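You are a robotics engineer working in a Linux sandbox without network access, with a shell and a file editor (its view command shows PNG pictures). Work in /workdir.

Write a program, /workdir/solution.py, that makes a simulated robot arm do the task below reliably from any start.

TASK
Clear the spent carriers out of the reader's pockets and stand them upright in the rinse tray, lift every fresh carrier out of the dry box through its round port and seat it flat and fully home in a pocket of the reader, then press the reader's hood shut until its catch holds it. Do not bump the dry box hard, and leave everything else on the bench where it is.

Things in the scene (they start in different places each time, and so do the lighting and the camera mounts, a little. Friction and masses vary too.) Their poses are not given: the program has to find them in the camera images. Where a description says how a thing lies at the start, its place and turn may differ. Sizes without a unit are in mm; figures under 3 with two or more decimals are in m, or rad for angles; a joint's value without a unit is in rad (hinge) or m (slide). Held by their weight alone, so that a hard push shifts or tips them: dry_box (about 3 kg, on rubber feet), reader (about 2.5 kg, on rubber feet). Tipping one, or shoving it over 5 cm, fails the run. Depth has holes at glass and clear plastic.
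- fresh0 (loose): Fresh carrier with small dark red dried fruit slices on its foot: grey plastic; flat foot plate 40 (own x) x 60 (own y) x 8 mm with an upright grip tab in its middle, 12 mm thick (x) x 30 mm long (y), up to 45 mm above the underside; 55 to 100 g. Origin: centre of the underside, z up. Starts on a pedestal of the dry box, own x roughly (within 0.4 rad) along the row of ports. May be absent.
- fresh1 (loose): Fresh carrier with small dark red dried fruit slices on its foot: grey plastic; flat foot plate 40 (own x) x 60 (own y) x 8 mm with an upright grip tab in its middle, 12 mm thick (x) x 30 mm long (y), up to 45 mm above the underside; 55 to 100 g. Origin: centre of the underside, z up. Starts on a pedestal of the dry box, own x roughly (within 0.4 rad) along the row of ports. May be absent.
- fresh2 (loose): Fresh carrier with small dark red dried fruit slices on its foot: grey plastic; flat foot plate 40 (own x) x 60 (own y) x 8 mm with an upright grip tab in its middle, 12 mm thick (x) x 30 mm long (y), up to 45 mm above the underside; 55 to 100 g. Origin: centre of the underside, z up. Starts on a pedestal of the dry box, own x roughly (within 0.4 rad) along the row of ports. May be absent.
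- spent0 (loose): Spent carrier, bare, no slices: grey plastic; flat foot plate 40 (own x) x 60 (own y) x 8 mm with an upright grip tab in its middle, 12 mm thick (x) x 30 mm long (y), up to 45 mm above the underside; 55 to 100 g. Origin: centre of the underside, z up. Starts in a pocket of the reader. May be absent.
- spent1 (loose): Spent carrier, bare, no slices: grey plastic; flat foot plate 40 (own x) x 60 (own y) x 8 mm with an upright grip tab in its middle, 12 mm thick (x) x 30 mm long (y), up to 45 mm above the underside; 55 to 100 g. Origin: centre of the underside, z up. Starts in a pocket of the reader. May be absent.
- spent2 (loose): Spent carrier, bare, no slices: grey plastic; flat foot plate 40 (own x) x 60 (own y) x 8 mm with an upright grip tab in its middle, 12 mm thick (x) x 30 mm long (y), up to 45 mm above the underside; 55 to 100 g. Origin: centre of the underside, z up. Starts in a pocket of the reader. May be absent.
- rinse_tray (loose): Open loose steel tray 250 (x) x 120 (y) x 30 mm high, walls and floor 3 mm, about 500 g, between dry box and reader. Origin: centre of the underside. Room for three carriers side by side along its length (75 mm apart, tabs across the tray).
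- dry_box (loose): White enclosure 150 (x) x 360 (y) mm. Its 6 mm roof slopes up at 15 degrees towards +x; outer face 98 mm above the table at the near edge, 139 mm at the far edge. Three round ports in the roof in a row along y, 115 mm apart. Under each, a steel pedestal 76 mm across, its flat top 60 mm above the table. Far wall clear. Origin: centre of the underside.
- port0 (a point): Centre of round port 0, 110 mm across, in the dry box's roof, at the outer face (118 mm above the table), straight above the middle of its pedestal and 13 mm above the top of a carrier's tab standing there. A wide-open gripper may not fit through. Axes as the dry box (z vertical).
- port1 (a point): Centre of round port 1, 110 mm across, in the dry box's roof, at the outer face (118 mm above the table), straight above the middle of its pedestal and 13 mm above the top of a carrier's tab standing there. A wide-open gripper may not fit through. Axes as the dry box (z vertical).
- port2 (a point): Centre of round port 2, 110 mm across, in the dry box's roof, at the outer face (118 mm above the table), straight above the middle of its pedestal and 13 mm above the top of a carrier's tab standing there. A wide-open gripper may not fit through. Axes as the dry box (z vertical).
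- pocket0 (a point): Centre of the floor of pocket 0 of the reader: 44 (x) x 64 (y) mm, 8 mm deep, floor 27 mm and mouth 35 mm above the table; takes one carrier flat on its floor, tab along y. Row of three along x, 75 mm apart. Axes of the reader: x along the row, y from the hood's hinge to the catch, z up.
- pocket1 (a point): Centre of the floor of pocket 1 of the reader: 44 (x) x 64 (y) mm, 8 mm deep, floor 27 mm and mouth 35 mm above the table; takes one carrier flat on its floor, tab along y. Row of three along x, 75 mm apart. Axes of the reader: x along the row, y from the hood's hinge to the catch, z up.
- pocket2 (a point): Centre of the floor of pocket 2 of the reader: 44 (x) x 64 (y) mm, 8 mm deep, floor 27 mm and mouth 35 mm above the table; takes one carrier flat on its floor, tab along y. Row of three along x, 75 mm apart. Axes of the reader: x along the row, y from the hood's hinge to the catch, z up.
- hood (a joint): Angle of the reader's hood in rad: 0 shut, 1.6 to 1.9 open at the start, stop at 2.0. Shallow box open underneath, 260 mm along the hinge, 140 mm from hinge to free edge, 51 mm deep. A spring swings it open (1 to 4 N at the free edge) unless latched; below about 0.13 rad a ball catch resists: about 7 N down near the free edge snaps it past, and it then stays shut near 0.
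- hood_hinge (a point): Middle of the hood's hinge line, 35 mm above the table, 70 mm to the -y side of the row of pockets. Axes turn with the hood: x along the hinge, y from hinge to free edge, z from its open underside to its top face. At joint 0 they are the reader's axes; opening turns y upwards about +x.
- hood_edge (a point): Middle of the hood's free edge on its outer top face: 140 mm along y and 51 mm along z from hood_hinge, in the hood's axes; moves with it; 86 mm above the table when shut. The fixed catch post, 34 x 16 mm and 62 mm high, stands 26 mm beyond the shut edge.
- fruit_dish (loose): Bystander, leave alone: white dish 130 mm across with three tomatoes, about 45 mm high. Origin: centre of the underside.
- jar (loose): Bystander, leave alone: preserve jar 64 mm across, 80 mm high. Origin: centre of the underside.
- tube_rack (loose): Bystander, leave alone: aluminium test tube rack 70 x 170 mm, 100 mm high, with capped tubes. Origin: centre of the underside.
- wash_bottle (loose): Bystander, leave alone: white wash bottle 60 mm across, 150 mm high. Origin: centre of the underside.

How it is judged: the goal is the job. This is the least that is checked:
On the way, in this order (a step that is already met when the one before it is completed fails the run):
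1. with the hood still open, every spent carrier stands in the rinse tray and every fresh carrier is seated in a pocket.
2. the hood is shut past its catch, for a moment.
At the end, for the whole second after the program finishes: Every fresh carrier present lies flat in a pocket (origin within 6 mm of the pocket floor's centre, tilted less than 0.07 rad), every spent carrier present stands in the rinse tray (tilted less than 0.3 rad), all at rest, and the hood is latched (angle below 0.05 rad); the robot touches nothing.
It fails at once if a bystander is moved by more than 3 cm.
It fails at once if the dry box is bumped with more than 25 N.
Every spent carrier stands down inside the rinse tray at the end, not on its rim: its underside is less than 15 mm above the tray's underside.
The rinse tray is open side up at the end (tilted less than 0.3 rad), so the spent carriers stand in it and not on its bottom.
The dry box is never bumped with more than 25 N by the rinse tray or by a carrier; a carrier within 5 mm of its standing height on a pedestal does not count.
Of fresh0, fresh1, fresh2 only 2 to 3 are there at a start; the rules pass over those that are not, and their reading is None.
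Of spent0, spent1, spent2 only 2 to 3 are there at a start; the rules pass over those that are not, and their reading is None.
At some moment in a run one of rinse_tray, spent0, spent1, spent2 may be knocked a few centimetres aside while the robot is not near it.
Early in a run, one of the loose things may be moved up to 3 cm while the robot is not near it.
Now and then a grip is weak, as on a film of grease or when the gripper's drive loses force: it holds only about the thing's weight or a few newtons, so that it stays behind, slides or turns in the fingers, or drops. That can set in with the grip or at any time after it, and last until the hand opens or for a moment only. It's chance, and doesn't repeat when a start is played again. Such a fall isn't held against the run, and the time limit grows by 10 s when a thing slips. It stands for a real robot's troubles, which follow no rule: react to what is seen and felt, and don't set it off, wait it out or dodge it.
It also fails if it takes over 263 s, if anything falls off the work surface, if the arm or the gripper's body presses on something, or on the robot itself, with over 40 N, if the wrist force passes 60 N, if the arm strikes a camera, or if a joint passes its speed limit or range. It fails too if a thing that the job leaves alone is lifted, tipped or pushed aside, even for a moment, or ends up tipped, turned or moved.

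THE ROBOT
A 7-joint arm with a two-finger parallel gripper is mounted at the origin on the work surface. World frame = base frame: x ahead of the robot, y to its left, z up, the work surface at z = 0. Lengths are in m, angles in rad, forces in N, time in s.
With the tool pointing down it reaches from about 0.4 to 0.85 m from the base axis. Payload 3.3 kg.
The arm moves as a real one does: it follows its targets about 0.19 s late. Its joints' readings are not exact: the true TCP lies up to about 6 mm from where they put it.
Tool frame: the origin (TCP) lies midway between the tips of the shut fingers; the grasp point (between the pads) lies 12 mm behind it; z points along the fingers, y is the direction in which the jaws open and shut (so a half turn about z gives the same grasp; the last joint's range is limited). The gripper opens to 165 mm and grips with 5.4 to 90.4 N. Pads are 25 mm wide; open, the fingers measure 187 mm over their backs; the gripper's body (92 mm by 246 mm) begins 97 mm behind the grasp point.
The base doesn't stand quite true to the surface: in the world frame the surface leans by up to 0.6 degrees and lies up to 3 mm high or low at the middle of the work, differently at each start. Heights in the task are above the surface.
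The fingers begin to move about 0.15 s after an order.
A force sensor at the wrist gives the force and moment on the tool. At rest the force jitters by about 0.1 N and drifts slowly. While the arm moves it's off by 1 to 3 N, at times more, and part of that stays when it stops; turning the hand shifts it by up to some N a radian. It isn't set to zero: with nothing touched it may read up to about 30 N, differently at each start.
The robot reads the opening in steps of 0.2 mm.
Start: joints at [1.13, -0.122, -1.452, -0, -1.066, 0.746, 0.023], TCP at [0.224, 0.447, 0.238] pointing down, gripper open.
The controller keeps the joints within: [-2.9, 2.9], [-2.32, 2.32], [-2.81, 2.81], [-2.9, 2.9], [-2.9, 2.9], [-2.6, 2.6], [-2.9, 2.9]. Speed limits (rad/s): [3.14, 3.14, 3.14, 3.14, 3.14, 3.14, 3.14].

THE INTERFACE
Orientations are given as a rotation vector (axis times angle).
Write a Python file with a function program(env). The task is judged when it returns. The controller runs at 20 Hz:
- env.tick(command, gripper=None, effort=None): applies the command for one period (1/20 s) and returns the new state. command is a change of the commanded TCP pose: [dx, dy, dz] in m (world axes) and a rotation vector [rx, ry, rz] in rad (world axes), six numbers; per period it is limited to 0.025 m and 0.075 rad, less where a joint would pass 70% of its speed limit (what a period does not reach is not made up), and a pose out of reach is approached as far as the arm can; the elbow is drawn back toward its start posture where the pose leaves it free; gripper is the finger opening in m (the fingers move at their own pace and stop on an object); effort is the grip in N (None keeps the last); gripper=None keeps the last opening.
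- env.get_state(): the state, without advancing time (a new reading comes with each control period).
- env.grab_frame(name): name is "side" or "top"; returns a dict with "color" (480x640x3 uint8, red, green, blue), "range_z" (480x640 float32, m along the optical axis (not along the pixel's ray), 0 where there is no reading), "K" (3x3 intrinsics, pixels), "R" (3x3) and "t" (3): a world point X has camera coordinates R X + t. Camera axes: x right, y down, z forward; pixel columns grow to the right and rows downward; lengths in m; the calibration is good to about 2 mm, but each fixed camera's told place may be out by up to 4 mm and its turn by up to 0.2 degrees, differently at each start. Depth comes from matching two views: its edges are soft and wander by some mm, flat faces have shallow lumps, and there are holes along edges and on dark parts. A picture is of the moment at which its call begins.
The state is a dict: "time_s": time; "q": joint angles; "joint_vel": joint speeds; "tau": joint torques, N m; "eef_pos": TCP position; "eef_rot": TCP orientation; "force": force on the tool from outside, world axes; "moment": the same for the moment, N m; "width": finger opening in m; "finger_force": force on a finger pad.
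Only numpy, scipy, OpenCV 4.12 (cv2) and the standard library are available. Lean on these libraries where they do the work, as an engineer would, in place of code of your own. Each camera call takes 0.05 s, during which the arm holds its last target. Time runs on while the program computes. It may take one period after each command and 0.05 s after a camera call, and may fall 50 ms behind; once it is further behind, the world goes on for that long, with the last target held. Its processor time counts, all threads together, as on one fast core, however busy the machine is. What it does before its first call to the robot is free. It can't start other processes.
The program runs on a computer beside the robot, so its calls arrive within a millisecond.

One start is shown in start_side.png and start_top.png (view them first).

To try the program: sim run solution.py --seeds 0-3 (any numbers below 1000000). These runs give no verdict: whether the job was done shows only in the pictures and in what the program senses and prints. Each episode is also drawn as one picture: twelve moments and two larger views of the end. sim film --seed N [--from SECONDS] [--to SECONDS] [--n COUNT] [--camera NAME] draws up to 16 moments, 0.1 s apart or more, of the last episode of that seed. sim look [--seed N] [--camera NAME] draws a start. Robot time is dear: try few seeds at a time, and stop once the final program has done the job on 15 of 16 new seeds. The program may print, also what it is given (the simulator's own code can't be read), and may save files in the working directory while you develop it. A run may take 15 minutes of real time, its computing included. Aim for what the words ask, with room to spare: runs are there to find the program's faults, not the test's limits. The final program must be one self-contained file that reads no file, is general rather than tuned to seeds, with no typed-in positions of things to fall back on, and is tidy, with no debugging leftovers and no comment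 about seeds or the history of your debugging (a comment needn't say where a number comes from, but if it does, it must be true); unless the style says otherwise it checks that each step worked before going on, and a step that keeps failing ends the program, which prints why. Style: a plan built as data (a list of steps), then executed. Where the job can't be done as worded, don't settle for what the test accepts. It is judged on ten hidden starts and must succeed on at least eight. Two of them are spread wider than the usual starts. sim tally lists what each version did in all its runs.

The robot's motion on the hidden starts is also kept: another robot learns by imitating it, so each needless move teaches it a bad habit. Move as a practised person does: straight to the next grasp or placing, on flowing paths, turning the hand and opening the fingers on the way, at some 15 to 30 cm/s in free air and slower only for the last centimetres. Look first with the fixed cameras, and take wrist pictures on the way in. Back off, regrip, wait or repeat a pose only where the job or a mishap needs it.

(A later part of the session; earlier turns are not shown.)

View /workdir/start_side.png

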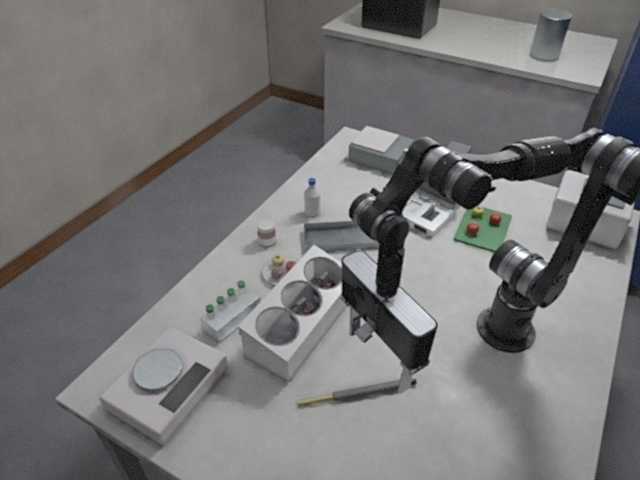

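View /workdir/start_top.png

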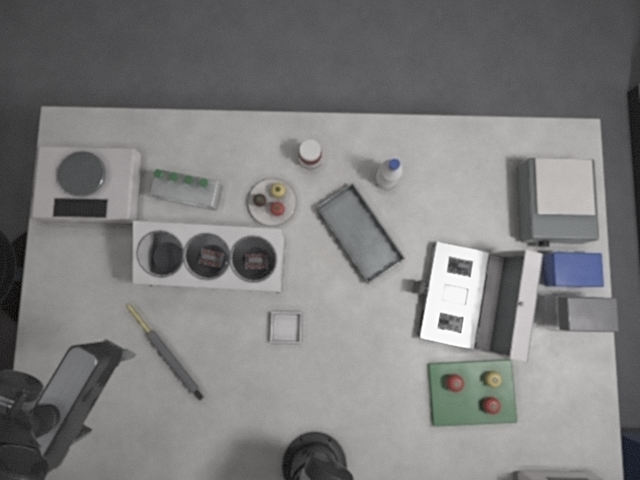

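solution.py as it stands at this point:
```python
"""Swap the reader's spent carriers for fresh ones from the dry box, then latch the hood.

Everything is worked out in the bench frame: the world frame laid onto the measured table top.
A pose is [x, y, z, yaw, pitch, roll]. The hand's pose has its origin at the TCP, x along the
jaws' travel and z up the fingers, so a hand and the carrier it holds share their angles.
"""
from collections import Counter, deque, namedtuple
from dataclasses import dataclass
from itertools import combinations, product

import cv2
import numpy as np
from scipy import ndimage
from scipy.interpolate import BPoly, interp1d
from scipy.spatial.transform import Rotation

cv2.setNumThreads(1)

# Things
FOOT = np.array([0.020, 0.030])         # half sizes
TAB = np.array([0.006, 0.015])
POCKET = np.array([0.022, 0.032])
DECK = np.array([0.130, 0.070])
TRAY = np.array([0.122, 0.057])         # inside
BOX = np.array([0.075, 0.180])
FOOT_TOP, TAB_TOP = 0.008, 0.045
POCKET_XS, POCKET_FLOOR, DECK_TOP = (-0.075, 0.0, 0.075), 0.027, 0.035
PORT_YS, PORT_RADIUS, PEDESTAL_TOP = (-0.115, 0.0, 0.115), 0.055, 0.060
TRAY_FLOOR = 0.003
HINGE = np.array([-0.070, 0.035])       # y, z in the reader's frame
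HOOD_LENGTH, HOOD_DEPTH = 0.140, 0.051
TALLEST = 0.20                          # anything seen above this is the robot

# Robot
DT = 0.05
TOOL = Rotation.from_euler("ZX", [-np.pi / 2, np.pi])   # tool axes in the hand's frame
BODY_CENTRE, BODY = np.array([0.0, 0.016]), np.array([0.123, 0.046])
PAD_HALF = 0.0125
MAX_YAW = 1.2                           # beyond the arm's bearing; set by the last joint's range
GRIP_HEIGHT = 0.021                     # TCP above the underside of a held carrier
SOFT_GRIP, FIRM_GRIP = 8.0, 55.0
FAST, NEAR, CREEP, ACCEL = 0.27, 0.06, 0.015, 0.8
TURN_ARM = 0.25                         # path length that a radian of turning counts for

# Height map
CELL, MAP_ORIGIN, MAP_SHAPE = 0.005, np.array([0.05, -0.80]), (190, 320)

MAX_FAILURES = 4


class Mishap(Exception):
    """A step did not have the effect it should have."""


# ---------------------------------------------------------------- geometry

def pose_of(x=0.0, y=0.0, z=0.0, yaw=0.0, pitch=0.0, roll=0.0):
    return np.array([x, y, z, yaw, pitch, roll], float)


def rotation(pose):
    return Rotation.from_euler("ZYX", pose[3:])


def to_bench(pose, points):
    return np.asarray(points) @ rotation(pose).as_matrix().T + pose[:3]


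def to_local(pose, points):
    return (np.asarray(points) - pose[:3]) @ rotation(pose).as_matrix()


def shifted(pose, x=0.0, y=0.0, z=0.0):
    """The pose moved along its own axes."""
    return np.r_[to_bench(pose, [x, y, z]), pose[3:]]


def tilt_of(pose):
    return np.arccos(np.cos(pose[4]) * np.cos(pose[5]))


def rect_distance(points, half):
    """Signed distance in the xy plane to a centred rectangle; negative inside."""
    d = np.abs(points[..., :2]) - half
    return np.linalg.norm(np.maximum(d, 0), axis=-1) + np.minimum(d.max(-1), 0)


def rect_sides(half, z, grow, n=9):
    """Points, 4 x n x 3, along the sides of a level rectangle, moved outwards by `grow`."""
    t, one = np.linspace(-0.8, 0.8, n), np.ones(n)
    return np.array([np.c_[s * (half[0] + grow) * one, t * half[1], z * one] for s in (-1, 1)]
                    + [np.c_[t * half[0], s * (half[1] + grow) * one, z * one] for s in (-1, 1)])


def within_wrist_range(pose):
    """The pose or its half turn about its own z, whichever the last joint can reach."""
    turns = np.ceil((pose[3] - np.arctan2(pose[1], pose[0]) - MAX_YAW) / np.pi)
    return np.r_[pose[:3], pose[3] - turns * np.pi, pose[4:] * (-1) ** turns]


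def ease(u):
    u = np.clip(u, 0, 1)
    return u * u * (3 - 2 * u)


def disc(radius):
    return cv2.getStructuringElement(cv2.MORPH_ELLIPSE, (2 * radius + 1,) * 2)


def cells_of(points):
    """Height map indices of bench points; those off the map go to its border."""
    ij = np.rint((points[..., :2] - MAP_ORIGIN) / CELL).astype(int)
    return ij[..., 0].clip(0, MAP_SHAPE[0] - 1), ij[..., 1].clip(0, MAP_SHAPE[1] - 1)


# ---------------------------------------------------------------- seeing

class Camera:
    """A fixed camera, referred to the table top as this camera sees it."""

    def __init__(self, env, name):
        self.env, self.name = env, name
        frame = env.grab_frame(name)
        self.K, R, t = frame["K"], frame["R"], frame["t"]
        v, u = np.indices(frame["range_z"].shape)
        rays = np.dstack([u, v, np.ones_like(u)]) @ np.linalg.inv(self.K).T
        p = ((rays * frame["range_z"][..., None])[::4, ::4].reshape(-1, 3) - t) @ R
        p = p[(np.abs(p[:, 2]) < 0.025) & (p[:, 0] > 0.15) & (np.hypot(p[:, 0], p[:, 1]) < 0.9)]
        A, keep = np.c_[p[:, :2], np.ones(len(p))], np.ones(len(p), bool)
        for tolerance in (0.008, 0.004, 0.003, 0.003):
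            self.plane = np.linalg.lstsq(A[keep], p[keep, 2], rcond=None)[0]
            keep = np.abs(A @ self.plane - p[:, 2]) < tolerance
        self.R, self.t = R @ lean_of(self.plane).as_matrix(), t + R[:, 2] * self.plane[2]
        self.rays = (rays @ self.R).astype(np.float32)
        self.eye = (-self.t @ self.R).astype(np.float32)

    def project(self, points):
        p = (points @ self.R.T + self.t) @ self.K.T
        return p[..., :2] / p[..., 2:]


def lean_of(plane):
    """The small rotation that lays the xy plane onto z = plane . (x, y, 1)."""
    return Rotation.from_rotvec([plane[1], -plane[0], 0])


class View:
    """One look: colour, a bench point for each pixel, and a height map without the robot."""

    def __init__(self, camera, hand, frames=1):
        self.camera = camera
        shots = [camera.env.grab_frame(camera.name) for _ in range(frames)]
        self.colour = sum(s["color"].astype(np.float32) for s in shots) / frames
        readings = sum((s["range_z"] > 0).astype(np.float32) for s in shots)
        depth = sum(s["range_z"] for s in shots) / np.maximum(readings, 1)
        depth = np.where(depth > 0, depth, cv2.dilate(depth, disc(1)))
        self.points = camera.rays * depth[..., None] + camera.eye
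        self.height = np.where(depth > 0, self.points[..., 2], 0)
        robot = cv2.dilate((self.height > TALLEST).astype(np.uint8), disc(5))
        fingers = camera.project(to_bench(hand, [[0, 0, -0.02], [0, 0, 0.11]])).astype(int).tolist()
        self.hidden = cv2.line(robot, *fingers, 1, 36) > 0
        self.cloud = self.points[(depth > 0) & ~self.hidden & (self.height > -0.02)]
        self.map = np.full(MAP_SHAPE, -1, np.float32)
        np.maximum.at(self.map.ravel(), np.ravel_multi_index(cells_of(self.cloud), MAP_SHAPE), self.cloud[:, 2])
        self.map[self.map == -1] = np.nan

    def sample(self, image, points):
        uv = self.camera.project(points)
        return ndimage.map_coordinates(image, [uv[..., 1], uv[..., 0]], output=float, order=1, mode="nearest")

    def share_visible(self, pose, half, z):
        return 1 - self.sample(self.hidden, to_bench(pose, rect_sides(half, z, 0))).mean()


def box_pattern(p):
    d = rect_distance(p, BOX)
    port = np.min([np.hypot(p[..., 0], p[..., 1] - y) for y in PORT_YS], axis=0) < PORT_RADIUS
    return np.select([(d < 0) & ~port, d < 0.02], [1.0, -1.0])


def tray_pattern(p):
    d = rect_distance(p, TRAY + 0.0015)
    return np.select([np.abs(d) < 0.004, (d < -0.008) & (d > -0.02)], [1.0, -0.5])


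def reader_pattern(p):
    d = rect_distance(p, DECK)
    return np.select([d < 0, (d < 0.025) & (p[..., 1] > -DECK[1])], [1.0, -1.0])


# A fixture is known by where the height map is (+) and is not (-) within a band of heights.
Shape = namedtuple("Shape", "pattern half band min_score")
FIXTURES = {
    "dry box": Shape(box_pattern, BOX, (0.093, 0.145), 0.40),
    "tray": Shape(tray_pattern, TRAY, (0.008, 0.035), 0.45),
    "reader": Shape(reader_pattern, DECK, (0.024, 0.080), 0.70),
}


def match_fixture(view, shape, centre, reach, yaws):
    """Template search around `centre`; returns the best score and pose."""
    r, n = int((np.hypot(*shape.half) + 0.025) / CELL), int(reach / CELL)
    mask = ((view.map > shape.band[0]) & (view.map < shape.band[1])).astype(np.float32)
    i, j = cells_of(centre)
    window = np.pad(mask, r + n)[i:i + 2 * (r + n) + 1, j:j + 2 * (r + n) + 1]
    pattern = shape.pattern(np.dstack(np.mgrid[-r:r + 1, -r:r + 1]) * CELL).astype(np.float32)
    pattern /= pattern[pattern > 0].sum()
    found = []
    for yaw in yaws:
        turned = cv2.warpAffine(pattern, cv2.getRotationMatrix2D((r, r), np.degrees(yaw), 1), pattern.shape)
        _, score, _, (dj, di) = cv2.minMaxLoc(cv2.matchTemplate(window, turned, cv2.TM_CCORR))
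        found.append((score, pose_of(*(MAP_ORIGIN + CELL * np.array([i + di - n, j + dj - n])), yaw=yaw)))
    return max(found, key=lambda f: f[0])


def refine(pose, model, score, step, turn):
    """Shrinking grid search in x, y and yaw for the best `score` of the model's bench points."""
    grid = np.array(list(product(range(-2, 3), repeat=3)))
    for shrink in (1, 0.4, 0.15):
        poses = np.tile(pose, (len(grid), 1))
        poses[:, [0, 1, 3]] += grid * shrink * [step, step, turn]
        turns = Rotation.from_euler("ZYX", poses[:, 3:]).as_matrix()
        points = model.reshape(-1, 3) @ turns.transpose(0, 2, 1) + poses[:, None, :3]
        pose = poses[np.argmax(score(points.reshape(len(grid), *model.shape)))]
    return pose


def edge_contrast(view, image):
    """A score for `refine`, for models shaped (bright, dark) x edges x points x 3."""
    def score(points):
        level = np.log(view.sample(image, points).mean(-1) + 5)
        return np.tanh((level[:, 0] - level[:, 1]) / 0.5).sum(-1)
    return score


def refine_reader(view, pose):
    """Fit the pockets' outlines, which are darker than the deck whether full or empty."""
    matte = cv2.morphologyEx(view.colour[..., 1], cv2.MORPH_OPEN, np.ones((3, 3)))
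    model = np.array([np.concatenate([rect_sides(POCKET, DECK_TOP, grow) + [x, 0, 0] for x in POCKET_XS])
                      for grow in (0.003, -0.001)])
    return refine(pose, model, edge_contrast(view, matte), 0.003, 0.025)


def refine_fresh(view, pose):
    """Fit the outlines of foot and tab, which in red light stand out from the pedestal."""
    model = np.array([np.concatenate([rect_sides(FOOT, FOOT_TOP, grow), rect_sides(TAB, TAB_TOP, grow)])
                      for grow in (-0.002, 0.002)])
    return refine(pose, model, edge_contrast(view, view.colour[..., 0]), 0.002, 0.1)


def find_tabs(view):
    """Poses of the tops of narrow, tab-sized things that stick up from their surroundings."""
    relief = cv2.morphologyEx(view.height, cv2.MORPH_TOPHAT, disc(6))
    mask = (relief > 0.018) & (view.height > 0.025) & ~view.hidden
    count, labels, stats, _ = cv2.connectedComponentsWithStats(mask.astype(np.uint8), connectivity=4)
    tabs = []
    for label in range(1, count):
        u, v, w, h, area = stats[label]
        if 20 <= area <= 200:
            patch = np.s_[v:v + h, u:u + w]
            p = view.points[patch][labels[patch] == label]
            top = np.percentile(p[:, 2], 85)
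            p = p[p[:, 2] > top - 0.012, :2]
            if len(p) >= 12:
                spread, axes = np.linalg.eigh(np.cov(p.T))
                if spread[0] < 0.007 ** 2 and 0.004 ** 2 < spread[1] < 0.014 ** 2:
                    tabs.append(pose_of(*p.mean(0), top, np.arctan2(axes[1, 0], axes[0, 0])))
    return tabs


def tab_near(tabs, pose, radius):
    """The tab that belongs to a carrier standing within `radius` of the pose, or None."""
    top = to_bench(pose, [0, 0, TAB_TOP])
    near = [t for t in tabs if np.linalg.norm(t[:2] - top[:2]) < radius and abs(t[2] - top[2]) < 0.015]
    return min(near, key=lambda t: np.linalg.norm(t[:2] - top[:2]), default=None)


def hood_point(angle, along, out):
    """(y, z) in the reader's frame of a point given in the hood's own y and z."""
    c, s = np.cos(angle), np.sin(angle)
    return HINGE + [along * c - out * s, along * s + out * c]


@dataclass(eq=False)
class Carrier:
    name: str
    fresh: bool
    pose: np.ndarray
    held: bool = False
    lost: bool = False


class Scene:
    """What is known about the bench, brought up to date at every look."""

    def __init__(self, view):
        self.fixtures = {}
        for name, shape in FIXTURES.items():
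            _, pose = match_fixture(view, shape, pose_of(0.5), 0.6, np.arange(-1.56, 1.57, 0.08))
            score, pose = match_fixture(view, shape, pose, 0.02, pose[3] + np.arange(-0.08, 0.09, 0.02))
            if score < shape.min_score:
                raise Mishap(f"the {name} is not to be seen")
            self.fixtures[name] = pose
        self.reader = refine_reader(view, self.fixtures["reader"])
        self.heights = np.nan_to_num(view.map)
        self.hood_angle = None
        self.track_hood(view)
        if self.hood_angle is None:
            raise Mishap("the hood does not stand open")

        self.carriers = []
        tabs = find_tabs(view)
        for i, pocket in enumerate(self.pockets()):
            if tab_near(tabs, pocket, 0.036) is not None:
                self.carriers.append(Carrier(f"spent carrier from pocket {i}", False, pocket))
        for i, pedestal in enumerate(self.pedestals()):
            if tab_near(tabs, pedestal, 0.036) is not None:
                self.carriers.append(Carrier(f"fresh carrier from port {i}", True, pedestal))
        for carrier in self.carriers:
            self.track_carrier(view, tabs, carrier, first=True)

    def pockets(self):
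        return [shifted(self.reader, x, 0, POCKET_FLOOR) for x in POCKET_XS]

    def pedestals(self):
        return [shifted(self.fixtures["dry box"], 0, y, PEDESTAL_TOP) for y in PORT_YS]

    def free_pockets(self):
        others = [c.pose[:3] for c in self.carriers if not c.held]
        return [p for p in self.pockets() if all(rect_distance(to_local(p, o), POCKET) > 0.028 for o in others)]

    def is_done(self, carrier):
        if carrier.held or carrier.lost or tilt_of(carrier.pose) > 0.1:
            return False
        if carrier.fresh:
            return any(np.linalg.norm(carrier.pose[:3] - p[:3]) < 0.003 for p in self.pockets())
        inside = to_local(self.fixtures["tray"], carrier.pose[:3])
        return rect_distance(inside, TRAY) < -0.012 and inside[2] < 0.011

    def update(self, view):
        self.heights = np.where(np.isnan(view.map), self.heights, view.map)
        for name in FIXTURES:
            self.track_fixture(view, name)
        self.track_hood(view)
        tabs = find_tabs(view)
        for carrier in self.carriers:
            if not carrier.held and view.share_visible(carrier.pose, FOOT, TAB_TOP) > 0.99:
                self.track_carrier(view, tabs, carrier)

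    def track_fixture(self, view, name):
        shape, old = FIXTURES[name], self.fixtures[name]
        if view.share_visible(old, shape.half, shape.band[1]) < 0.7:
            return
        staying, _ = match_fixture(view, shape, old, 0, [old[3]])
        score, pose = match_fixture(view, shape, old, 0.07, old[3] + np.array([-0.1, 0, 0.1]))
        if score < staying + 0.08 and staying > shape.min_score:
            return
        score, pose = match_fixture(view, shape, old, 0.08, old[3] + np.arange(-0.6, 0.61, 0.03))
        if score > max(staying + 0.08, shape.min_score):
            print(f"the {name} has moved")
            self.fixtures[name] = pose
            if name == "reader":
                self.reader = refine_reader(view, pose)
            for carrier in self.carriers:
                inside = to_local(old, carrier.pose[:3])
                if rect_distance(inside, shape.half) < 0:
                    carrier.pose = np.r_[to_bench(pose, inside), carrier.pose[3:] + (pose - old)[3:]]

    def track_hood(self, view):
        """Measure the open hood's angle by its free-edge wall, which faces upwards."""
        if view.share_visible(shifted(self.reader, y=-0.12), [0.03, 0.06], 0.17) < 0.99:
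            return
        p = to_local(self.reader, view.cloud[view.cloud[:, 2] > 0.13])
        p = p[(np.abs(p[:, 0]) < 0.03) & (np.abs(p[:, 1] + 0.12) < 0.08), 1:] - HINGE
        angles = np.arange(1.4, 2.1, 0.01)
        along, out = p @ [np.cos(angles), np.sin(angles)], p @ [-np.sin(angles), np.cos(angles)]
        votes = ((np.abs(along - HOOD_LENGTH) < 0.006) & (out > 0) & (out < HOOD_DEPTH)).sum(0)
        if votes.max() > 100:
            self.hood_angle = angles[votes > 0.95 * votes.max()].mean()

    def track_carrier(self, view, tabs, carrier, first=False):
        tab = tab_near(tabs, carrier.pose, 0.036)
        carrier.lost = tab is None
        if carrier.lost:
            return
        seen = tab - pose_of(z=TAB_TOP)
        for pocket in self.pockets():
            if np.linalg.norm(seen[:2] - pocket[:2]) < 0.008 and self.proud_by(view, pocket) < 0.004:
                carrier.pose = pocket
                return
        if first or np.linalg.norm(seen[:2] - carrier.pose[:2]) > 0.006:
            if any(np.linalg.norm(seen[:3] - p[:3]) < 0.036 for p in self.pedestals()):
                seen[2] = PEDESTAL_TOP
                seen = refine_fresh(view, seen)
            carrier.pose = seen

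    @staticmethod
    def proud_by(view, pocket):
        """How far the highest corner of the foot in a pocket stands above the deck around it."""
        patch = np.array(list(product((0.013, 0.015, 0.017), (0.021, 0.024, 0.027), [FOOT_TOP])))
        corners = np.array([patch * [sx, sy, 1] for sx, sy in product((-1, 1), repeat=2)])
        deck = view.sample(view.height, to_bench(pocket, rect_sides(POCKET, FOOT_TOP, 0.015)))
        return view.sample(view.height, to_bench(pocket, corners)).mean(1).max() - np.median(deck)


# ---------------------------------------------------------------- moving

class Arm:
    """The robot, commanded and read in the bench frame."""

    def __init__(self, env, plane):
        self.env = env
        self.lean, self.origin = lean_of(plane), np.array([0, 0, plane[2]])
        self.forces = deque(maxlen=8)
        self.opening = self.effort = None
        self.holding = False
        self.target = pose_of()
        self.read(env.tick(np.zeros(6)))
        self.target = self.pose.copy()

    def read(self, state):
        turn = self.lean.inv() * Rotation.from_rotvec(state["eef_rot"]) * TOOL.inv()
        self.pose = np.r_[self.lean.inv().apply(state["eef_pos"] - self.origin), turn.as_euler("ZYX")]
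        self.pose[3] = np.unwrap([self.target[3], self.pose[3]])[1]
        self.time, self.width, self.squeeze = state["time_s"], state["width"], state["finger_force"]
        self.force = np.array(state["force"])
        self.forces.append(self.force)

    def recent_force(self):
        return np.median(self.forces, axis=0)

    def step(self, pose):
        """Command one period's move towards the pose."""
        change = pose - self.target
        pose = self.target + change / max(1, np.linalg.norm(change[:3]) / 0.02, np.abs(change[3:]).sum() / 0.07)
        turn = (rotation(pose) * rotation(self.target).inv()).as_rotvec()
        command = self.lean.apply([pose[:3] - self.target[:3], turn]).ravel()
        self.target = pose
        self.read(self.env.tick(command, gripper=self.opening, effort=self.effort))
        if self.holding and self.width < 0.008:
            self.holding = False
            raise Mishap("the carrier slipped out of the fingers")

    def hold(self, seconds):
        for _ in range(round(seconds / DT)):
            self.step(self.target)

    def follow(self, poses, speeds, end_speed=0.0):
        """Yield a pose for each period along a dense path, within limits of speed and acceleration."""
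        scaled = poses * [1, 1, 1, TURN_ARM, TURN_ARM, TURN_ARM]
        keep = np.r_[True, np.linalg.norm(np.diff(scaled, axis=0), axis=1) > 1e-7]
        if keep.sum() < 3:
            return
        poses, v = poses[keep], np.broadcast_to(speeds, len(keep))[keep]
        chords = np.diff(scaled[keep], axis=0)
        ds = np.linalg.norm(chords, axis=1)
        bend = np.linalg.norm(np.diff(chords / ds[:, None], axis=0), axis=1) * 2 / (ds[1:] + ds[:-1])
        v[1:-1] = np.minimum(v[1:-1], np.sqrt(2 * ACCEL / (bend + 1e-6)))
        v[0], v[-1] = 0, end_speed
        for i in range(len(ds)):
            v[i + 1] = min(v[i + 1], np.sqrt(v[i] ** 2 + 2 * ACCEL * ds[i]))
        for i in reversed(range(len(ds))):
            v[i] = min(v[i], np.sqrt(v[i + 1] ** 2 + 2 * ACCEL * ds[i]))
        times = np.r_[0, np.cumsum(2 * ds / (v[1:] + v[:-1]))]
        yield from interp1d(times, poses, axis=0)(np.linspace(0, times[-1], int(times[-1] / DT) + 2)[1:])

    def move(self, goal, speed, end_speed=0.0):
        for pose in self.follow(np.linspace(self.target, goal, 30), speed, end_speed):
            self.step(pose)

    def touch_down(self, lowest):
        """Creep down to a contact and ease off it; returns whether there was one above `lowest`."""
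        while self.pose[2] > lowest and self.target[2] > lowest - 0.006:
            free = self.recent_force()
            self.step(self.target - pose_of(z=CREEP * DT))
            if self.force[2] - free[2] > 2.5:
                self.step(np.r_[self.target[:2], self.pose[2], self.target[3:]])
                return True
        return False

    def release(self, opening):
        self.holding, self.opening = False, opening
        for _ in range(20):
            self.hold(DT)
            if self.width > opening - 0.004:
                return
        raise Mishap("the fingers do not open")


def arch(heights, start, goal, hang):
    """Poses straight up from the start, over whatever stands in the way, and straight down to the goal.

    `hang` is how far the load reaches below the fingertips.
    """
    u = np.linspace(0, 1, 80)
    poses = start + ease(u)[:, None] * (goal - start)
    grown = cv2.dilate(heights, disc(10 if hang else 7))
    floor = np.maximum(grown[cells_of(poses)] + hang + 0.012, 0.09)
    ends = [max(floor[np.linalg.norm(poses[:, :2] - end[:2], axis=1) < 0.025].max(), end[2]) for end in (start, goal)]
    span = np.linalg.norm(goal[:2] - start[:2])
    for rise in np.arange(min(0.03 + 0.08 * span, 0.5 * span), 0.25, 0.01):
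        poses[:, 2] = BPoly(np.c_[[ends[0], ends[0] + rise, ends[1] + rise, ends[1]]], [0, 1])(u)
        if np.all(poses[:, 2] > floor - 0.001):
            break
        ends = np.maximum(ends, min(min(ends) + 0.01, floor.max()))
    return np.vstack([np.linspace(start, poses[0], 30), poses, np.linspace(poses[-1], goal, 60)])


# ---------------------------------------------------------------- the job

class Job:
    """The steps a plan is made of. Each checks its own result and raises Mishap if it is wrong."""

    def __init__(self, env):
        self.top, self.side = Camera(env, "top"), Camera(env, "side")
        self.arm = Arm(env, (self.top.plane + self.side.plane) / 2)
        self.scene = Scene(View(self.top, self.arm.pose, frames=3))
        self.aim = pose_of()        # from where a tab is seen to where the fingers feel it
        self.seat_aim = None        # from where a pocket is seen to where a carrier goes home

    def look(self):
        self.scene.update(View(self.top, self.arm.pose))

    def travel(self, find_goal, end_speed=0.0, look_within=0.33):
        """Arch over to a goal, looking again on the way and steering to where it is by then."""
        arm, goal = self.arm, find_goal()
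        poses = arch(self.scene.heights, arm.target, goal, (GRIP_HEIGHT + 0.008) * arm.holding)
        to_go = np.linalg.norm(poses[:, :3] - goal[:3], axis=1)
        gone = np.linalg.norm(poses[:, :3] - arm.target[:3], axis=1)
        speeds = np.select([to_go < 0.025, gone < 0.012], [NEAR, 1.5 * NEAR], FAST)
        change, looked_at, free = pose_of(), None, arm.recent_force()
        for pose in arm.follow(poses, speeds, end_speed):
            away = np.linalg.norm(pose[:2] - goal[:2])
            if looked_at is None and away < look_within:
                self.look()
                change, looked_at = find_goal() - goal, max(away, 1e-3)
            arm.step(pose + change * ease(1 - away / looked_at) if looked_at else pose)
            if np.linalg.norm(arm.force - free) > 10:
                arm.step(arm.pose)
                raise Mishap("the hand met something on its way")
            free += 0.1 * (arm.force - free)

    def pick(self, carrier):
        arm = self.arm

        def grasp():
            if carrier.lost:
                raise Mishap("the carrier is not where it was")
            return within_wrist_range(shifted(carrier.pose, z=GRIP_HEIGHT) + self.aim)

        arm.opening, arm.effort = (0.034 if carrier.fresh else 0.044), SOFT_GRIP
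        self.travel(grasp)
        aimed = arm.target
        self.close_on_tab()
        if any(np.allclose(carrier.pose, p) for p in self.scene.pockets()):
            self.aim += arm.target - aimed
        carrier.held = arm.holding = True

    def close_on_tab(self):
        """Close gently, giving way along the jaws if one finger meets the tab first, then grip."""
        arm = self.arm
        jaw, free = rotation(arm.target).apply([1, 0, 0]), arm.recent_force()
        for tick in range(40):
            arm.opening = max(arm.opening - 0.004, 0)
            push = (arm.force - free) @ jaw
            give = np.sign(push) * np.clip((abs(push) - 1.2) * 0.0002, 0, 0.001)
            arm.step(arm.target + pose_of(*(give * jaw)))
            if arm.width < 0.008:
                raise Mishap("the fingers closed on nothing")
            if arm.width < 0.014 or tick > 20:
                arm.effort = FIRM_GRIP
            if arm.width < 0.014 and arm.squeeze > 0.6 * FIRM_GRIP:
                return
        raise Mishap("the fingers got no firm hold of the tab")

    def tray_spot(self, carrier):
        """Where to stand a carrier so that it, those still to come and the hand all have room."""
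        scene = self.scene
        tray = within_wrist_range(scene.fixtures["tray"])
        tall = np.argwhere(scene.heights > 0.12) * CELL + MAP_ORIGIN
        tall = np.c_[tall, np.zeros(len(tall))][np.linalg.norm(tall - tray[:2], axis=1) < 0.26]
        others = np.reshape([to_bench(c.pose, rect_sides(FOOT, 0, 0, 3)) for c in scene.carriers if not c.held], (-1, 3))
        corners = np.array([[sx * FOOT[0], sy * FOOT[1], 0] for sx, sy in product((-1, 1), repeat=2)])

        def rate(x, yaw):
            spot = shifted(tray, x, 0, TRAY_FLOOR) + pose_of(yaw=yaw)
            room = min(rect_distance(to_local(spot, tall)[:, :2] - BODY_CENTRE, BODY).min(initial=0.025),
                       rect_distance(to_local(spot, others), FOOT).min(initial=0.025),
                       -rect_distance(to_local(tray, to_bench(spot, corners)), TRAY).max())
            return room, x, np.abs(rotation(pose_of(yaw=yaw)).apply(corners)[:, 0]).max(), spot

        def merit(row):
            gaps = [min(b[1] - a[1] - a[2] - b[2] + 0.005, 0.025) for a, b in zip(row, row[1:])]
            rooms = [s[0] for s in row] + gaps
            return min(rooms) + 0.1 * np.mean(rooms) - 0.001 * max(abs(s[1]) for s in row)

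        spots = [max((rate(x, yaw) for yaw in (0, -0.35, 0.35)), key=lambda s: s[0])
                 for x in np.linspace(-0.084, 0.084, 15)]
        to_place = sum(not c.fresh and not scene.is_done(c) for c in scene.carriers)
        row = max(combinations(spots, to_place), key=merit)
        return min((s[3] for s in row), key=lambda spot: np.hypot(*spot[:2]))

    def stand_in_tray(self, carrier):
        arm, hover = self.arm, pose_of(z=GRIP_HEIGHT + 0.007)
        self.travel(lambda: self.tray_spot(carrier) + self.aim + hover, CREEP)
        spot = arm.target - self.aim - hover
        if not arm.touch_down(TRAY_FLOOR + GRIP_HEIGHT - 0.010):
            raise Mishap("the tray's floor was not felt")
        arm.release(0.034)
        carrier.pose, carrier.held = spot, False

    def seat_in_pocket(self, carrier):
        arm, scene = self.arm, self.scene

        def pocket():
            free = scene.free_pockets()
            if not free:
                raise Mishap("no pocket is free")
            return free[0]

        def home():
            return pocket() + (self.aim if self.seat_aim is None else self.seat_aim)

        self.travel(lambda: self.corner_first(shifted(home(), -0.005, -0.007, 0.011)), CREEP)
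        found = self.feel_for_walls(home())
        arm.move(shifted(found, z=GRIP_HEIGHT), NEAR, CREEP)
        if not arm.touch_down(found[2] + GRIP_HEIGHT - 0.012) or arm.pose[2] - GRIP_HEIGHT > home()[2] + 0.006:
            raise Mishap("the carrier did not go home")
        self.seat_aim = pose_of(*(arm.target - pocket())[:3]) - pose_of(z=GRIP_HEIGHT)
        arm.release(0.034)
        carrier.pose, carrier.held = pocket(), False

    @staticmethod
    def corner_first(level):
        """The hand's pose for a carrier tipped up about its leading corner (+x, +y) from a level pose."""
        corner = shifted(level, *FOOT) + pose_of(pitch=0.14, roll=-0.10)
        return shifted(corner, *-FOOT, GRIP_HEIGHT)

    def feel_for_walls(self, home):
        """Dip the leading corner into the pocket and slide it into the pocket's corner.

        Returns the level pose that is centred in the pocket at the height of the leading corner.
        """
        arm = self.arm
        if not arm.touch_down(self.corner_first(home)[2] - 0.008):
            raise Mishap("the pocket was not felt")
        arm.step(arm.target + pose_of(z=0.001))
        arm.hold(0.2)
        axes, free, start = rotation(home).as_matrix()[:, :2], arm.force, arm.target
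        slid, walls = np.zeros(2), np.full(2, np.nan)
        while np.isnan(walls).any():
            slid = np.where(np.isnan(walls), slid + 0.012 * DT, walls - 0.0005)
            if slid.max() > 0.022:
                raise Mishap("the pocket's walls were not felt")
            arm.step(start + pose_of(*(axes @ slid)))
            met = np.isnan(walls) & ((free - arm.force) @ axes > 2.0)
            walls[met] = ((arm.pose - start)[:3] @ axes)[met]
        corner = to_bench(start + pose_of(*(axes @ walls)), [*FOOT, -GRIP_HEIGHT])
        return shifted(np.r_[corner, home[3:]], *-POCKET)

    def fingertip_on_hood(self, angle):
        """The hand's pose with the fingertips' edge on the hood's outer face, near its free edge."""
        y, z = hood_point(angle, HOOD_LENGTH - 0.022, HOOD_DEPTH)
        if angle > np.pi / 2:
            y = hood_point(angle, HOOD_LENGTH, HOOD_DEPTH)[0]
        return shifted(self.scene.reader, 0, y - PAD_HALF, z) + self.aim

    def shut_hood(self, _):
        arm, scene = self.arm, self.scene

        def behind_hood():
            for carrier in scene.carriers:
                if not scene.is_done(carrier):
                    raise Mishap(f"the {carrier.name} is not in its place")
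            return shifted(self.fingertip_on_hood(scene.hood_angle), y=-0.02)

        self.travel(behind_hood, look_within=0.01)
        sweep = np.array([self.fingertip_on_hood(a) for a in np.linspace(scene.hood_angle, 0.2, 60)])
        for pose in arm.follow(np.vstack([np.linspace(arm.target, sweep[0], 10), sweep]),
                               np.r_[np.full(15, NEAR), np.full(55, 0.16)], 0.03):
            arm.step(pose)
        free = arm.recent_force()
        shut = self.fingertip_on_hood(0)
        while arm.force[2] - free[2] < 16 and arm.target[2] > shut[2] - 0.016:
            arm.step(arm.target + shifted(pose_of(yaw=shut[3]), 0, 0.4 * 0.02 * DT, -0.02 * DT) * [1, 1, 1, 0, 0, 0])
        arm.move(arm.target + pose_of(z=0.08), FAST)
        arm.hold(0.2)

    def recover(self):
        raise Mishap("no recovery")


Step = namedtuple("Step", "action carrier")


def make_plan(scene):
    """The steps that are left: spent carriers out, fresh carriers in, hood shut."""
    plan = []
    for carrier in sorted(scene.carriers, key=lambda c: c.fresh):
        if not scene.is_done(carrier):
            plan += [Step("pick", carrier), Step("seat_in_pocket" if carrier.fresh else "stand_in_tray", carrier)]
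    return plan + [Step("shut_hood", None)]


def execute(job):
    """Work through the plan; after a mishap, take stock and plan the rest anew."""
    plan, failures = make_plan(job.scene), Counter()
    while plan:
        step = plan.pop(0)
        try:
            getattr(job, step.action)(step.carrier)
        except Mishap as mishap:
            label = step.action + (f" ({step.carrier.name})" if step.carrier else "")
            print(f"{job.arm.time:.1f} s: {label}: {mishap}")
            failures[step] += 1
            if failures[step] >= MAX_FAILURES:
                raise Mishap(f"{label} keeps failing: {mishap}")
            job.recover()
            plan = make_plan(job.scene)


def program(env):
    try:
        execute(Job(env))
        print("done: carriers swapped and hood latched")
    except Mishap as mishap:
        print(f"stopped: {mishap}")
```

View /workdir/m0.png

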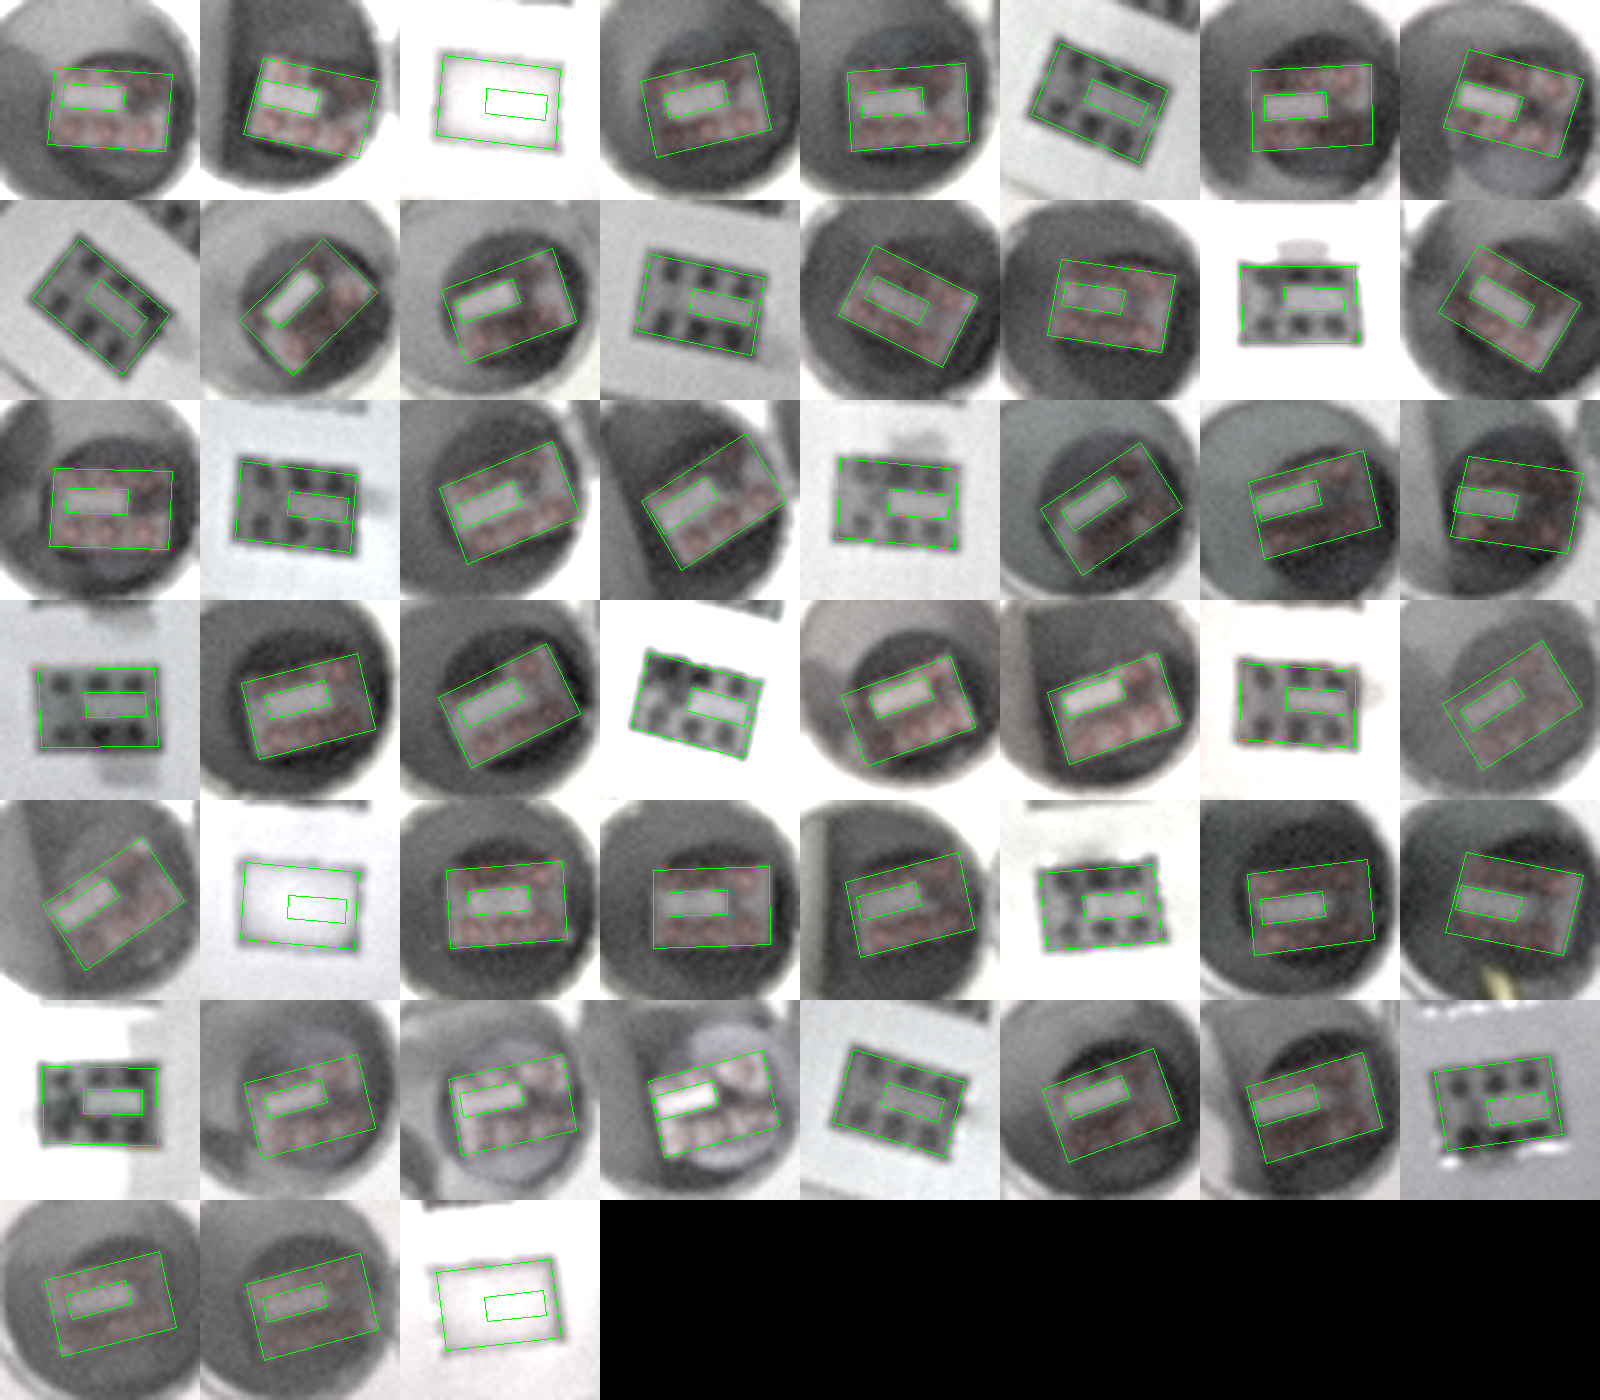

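```bash
cd /workdir; sed -i 's/ and self.proud_by(view, pocket) < 0.004:/:/' solution.py
cat > wrap.txt <<'E'

import pickle as _pk
_program=program
class _Env:
    def __init__(s,e): s.e=e;s.log=[];s.frames=[];s.ev=[];s.job=None
    def get_state(s): return s.e.get_state()
    def tick(s,c,gripper=None,effort=None):
        if '_hook' in globals(): c,gripper,effort=_hook(s,c,gripper,effort)
        st=s.e.tick(c,gripper=gripper,effort=effort); s.log.append((st,gripper,effort,s.job.arm.target.copy() if s.job else np.zeros(6))); return st
    def grab_frame(s,n):
        f=s.e.grab_frame(n); s.frames.append((n,s.e.get_state(),f)); return f
def _trace(name):
    f=getattr(Job,name)
    def g(self,*a,**k):
        E=self.arm.env;E.job=self;t=self.arm.time;E.ev.append((t,name)); r=f(self,*a,**k)
        if name=='seat_in_pocket': print('  %.1f-%.1f seat'%(t,self.arm.time),'aim',np.round(to_local(self.scene.reader*[0,0,0,1,1,1],self.aim[:3])*1e3,1),'seat',np.round(to_local(self.scene.reader*[0,0,0,1,1,1],self.seat_aim[:3])*1e3,1))
        return r
    setattr(Job,name,g)
for _n in ('pick','close_on_tab','stand_in_tray','seat_in_pocket','feel_for_walls','shut_hood','recover'): _trace(_n)
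def program(env):
    E=_Env(env)
    try: _program(E)
    finally:
        E.grab_frame('top');E.grab_frame('side')
        n='/workdir/data/r_%.6f.pkl'%E.frames[0][2]['t'][0]; _pk.dump((E.log,E.frames,E.ev),open(n,'wb')); print(n)
E
cat > go.py <<'E'
import sys,subprocess,re,os
open('dev.py','w').write(open('solution.py').read()+open('wrap.txt').read()+(open(sys.argv[2]).read() if len(sys.argv)>2 else ''))
t=subprocess.run(['sim','run','dev.py','--seeds',sys.argv[1]],capture_output=True,text=True);t=t.stdout+t.stderr
for b in re.split(r'\n(?=seed \d+:)',t):
    m=re.search(r'seed (\d+):.*?(/workdir/data/\S+pkl)',b,re.S)
    if m: os.rename(m[2],f'data/r{m[1]}.pkl')
print('\n'.join(re.sub(r'peaks \(.*?\):','',l) for l in t.split('\n') if 'pkl' not in l and 'printed' not in l))
E
cat > tr.py <<'E'
import sys,pickle,numpy as np
np.set_printoptions(precision=1,suppress=True,linewidth=200,floatmode='fixed')
log,fr,ev=pickle.load(open(f'data/r{sys.argv[1]}.pkl','rb')); print([(round(t,2),n) for t,n in ev],[round(f[1]['time_s'],2) for f in fr])
a=list(map(float,sys.argv[2:]))
for s,g,e,p in log:
    if any(a[i]<=s['time_s']<=a[i+1] for i in range(0,len(a),2)): print('%.2f'%s['time_s'],p[:3]*1e3,s['eef_pos']*1e3,s['force'],'w %.1f/%.0f ff %.1f/%.0f'%(s['width']*1e3,(g or 0)*1e3,s['finger_force'],e or 0))
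E
time python3 go.py 0-1
```

```text
seed 0: ran (45.44 s, 0.24 s of it while the program computed)
   {'wrist_N': 27.82, 'joint_speed': 0.28}
      18.5-25.6 seat aim [-1.2 -0.   0. ] seat [-1.2 -2.7  2.7]
      29.9-37.3 seat aim [-1.2 -0.   0. ] seat [-1.  -5.1  5.7]
    done: carriers swapped and hood latched
seed 1: ran (44.86 s, 0.26 s of it while the program computed)
   {'wrist_N': 8.91, 'joint_speed': 0.27}
      23.9-30.9 seat aim [ 3. -0.  0.] seat [6.4 1.6 3. ]
      34.7-42.1 seat aim [ 3. -0.  0.] seat [7.1 0.5 2.8]
    43.3 s: shut_hood: the spent carrier from pocket 1 is not in its place
    stopped: no recovery
seed 0 drawn, picture: /workdir/pics/film_19_0.png
seed 1 drawn, picture: /workdir/pics/film_19_1.png
2 run


real	0m37.468s
user	0m0.039s
sys	0m0.016s
```

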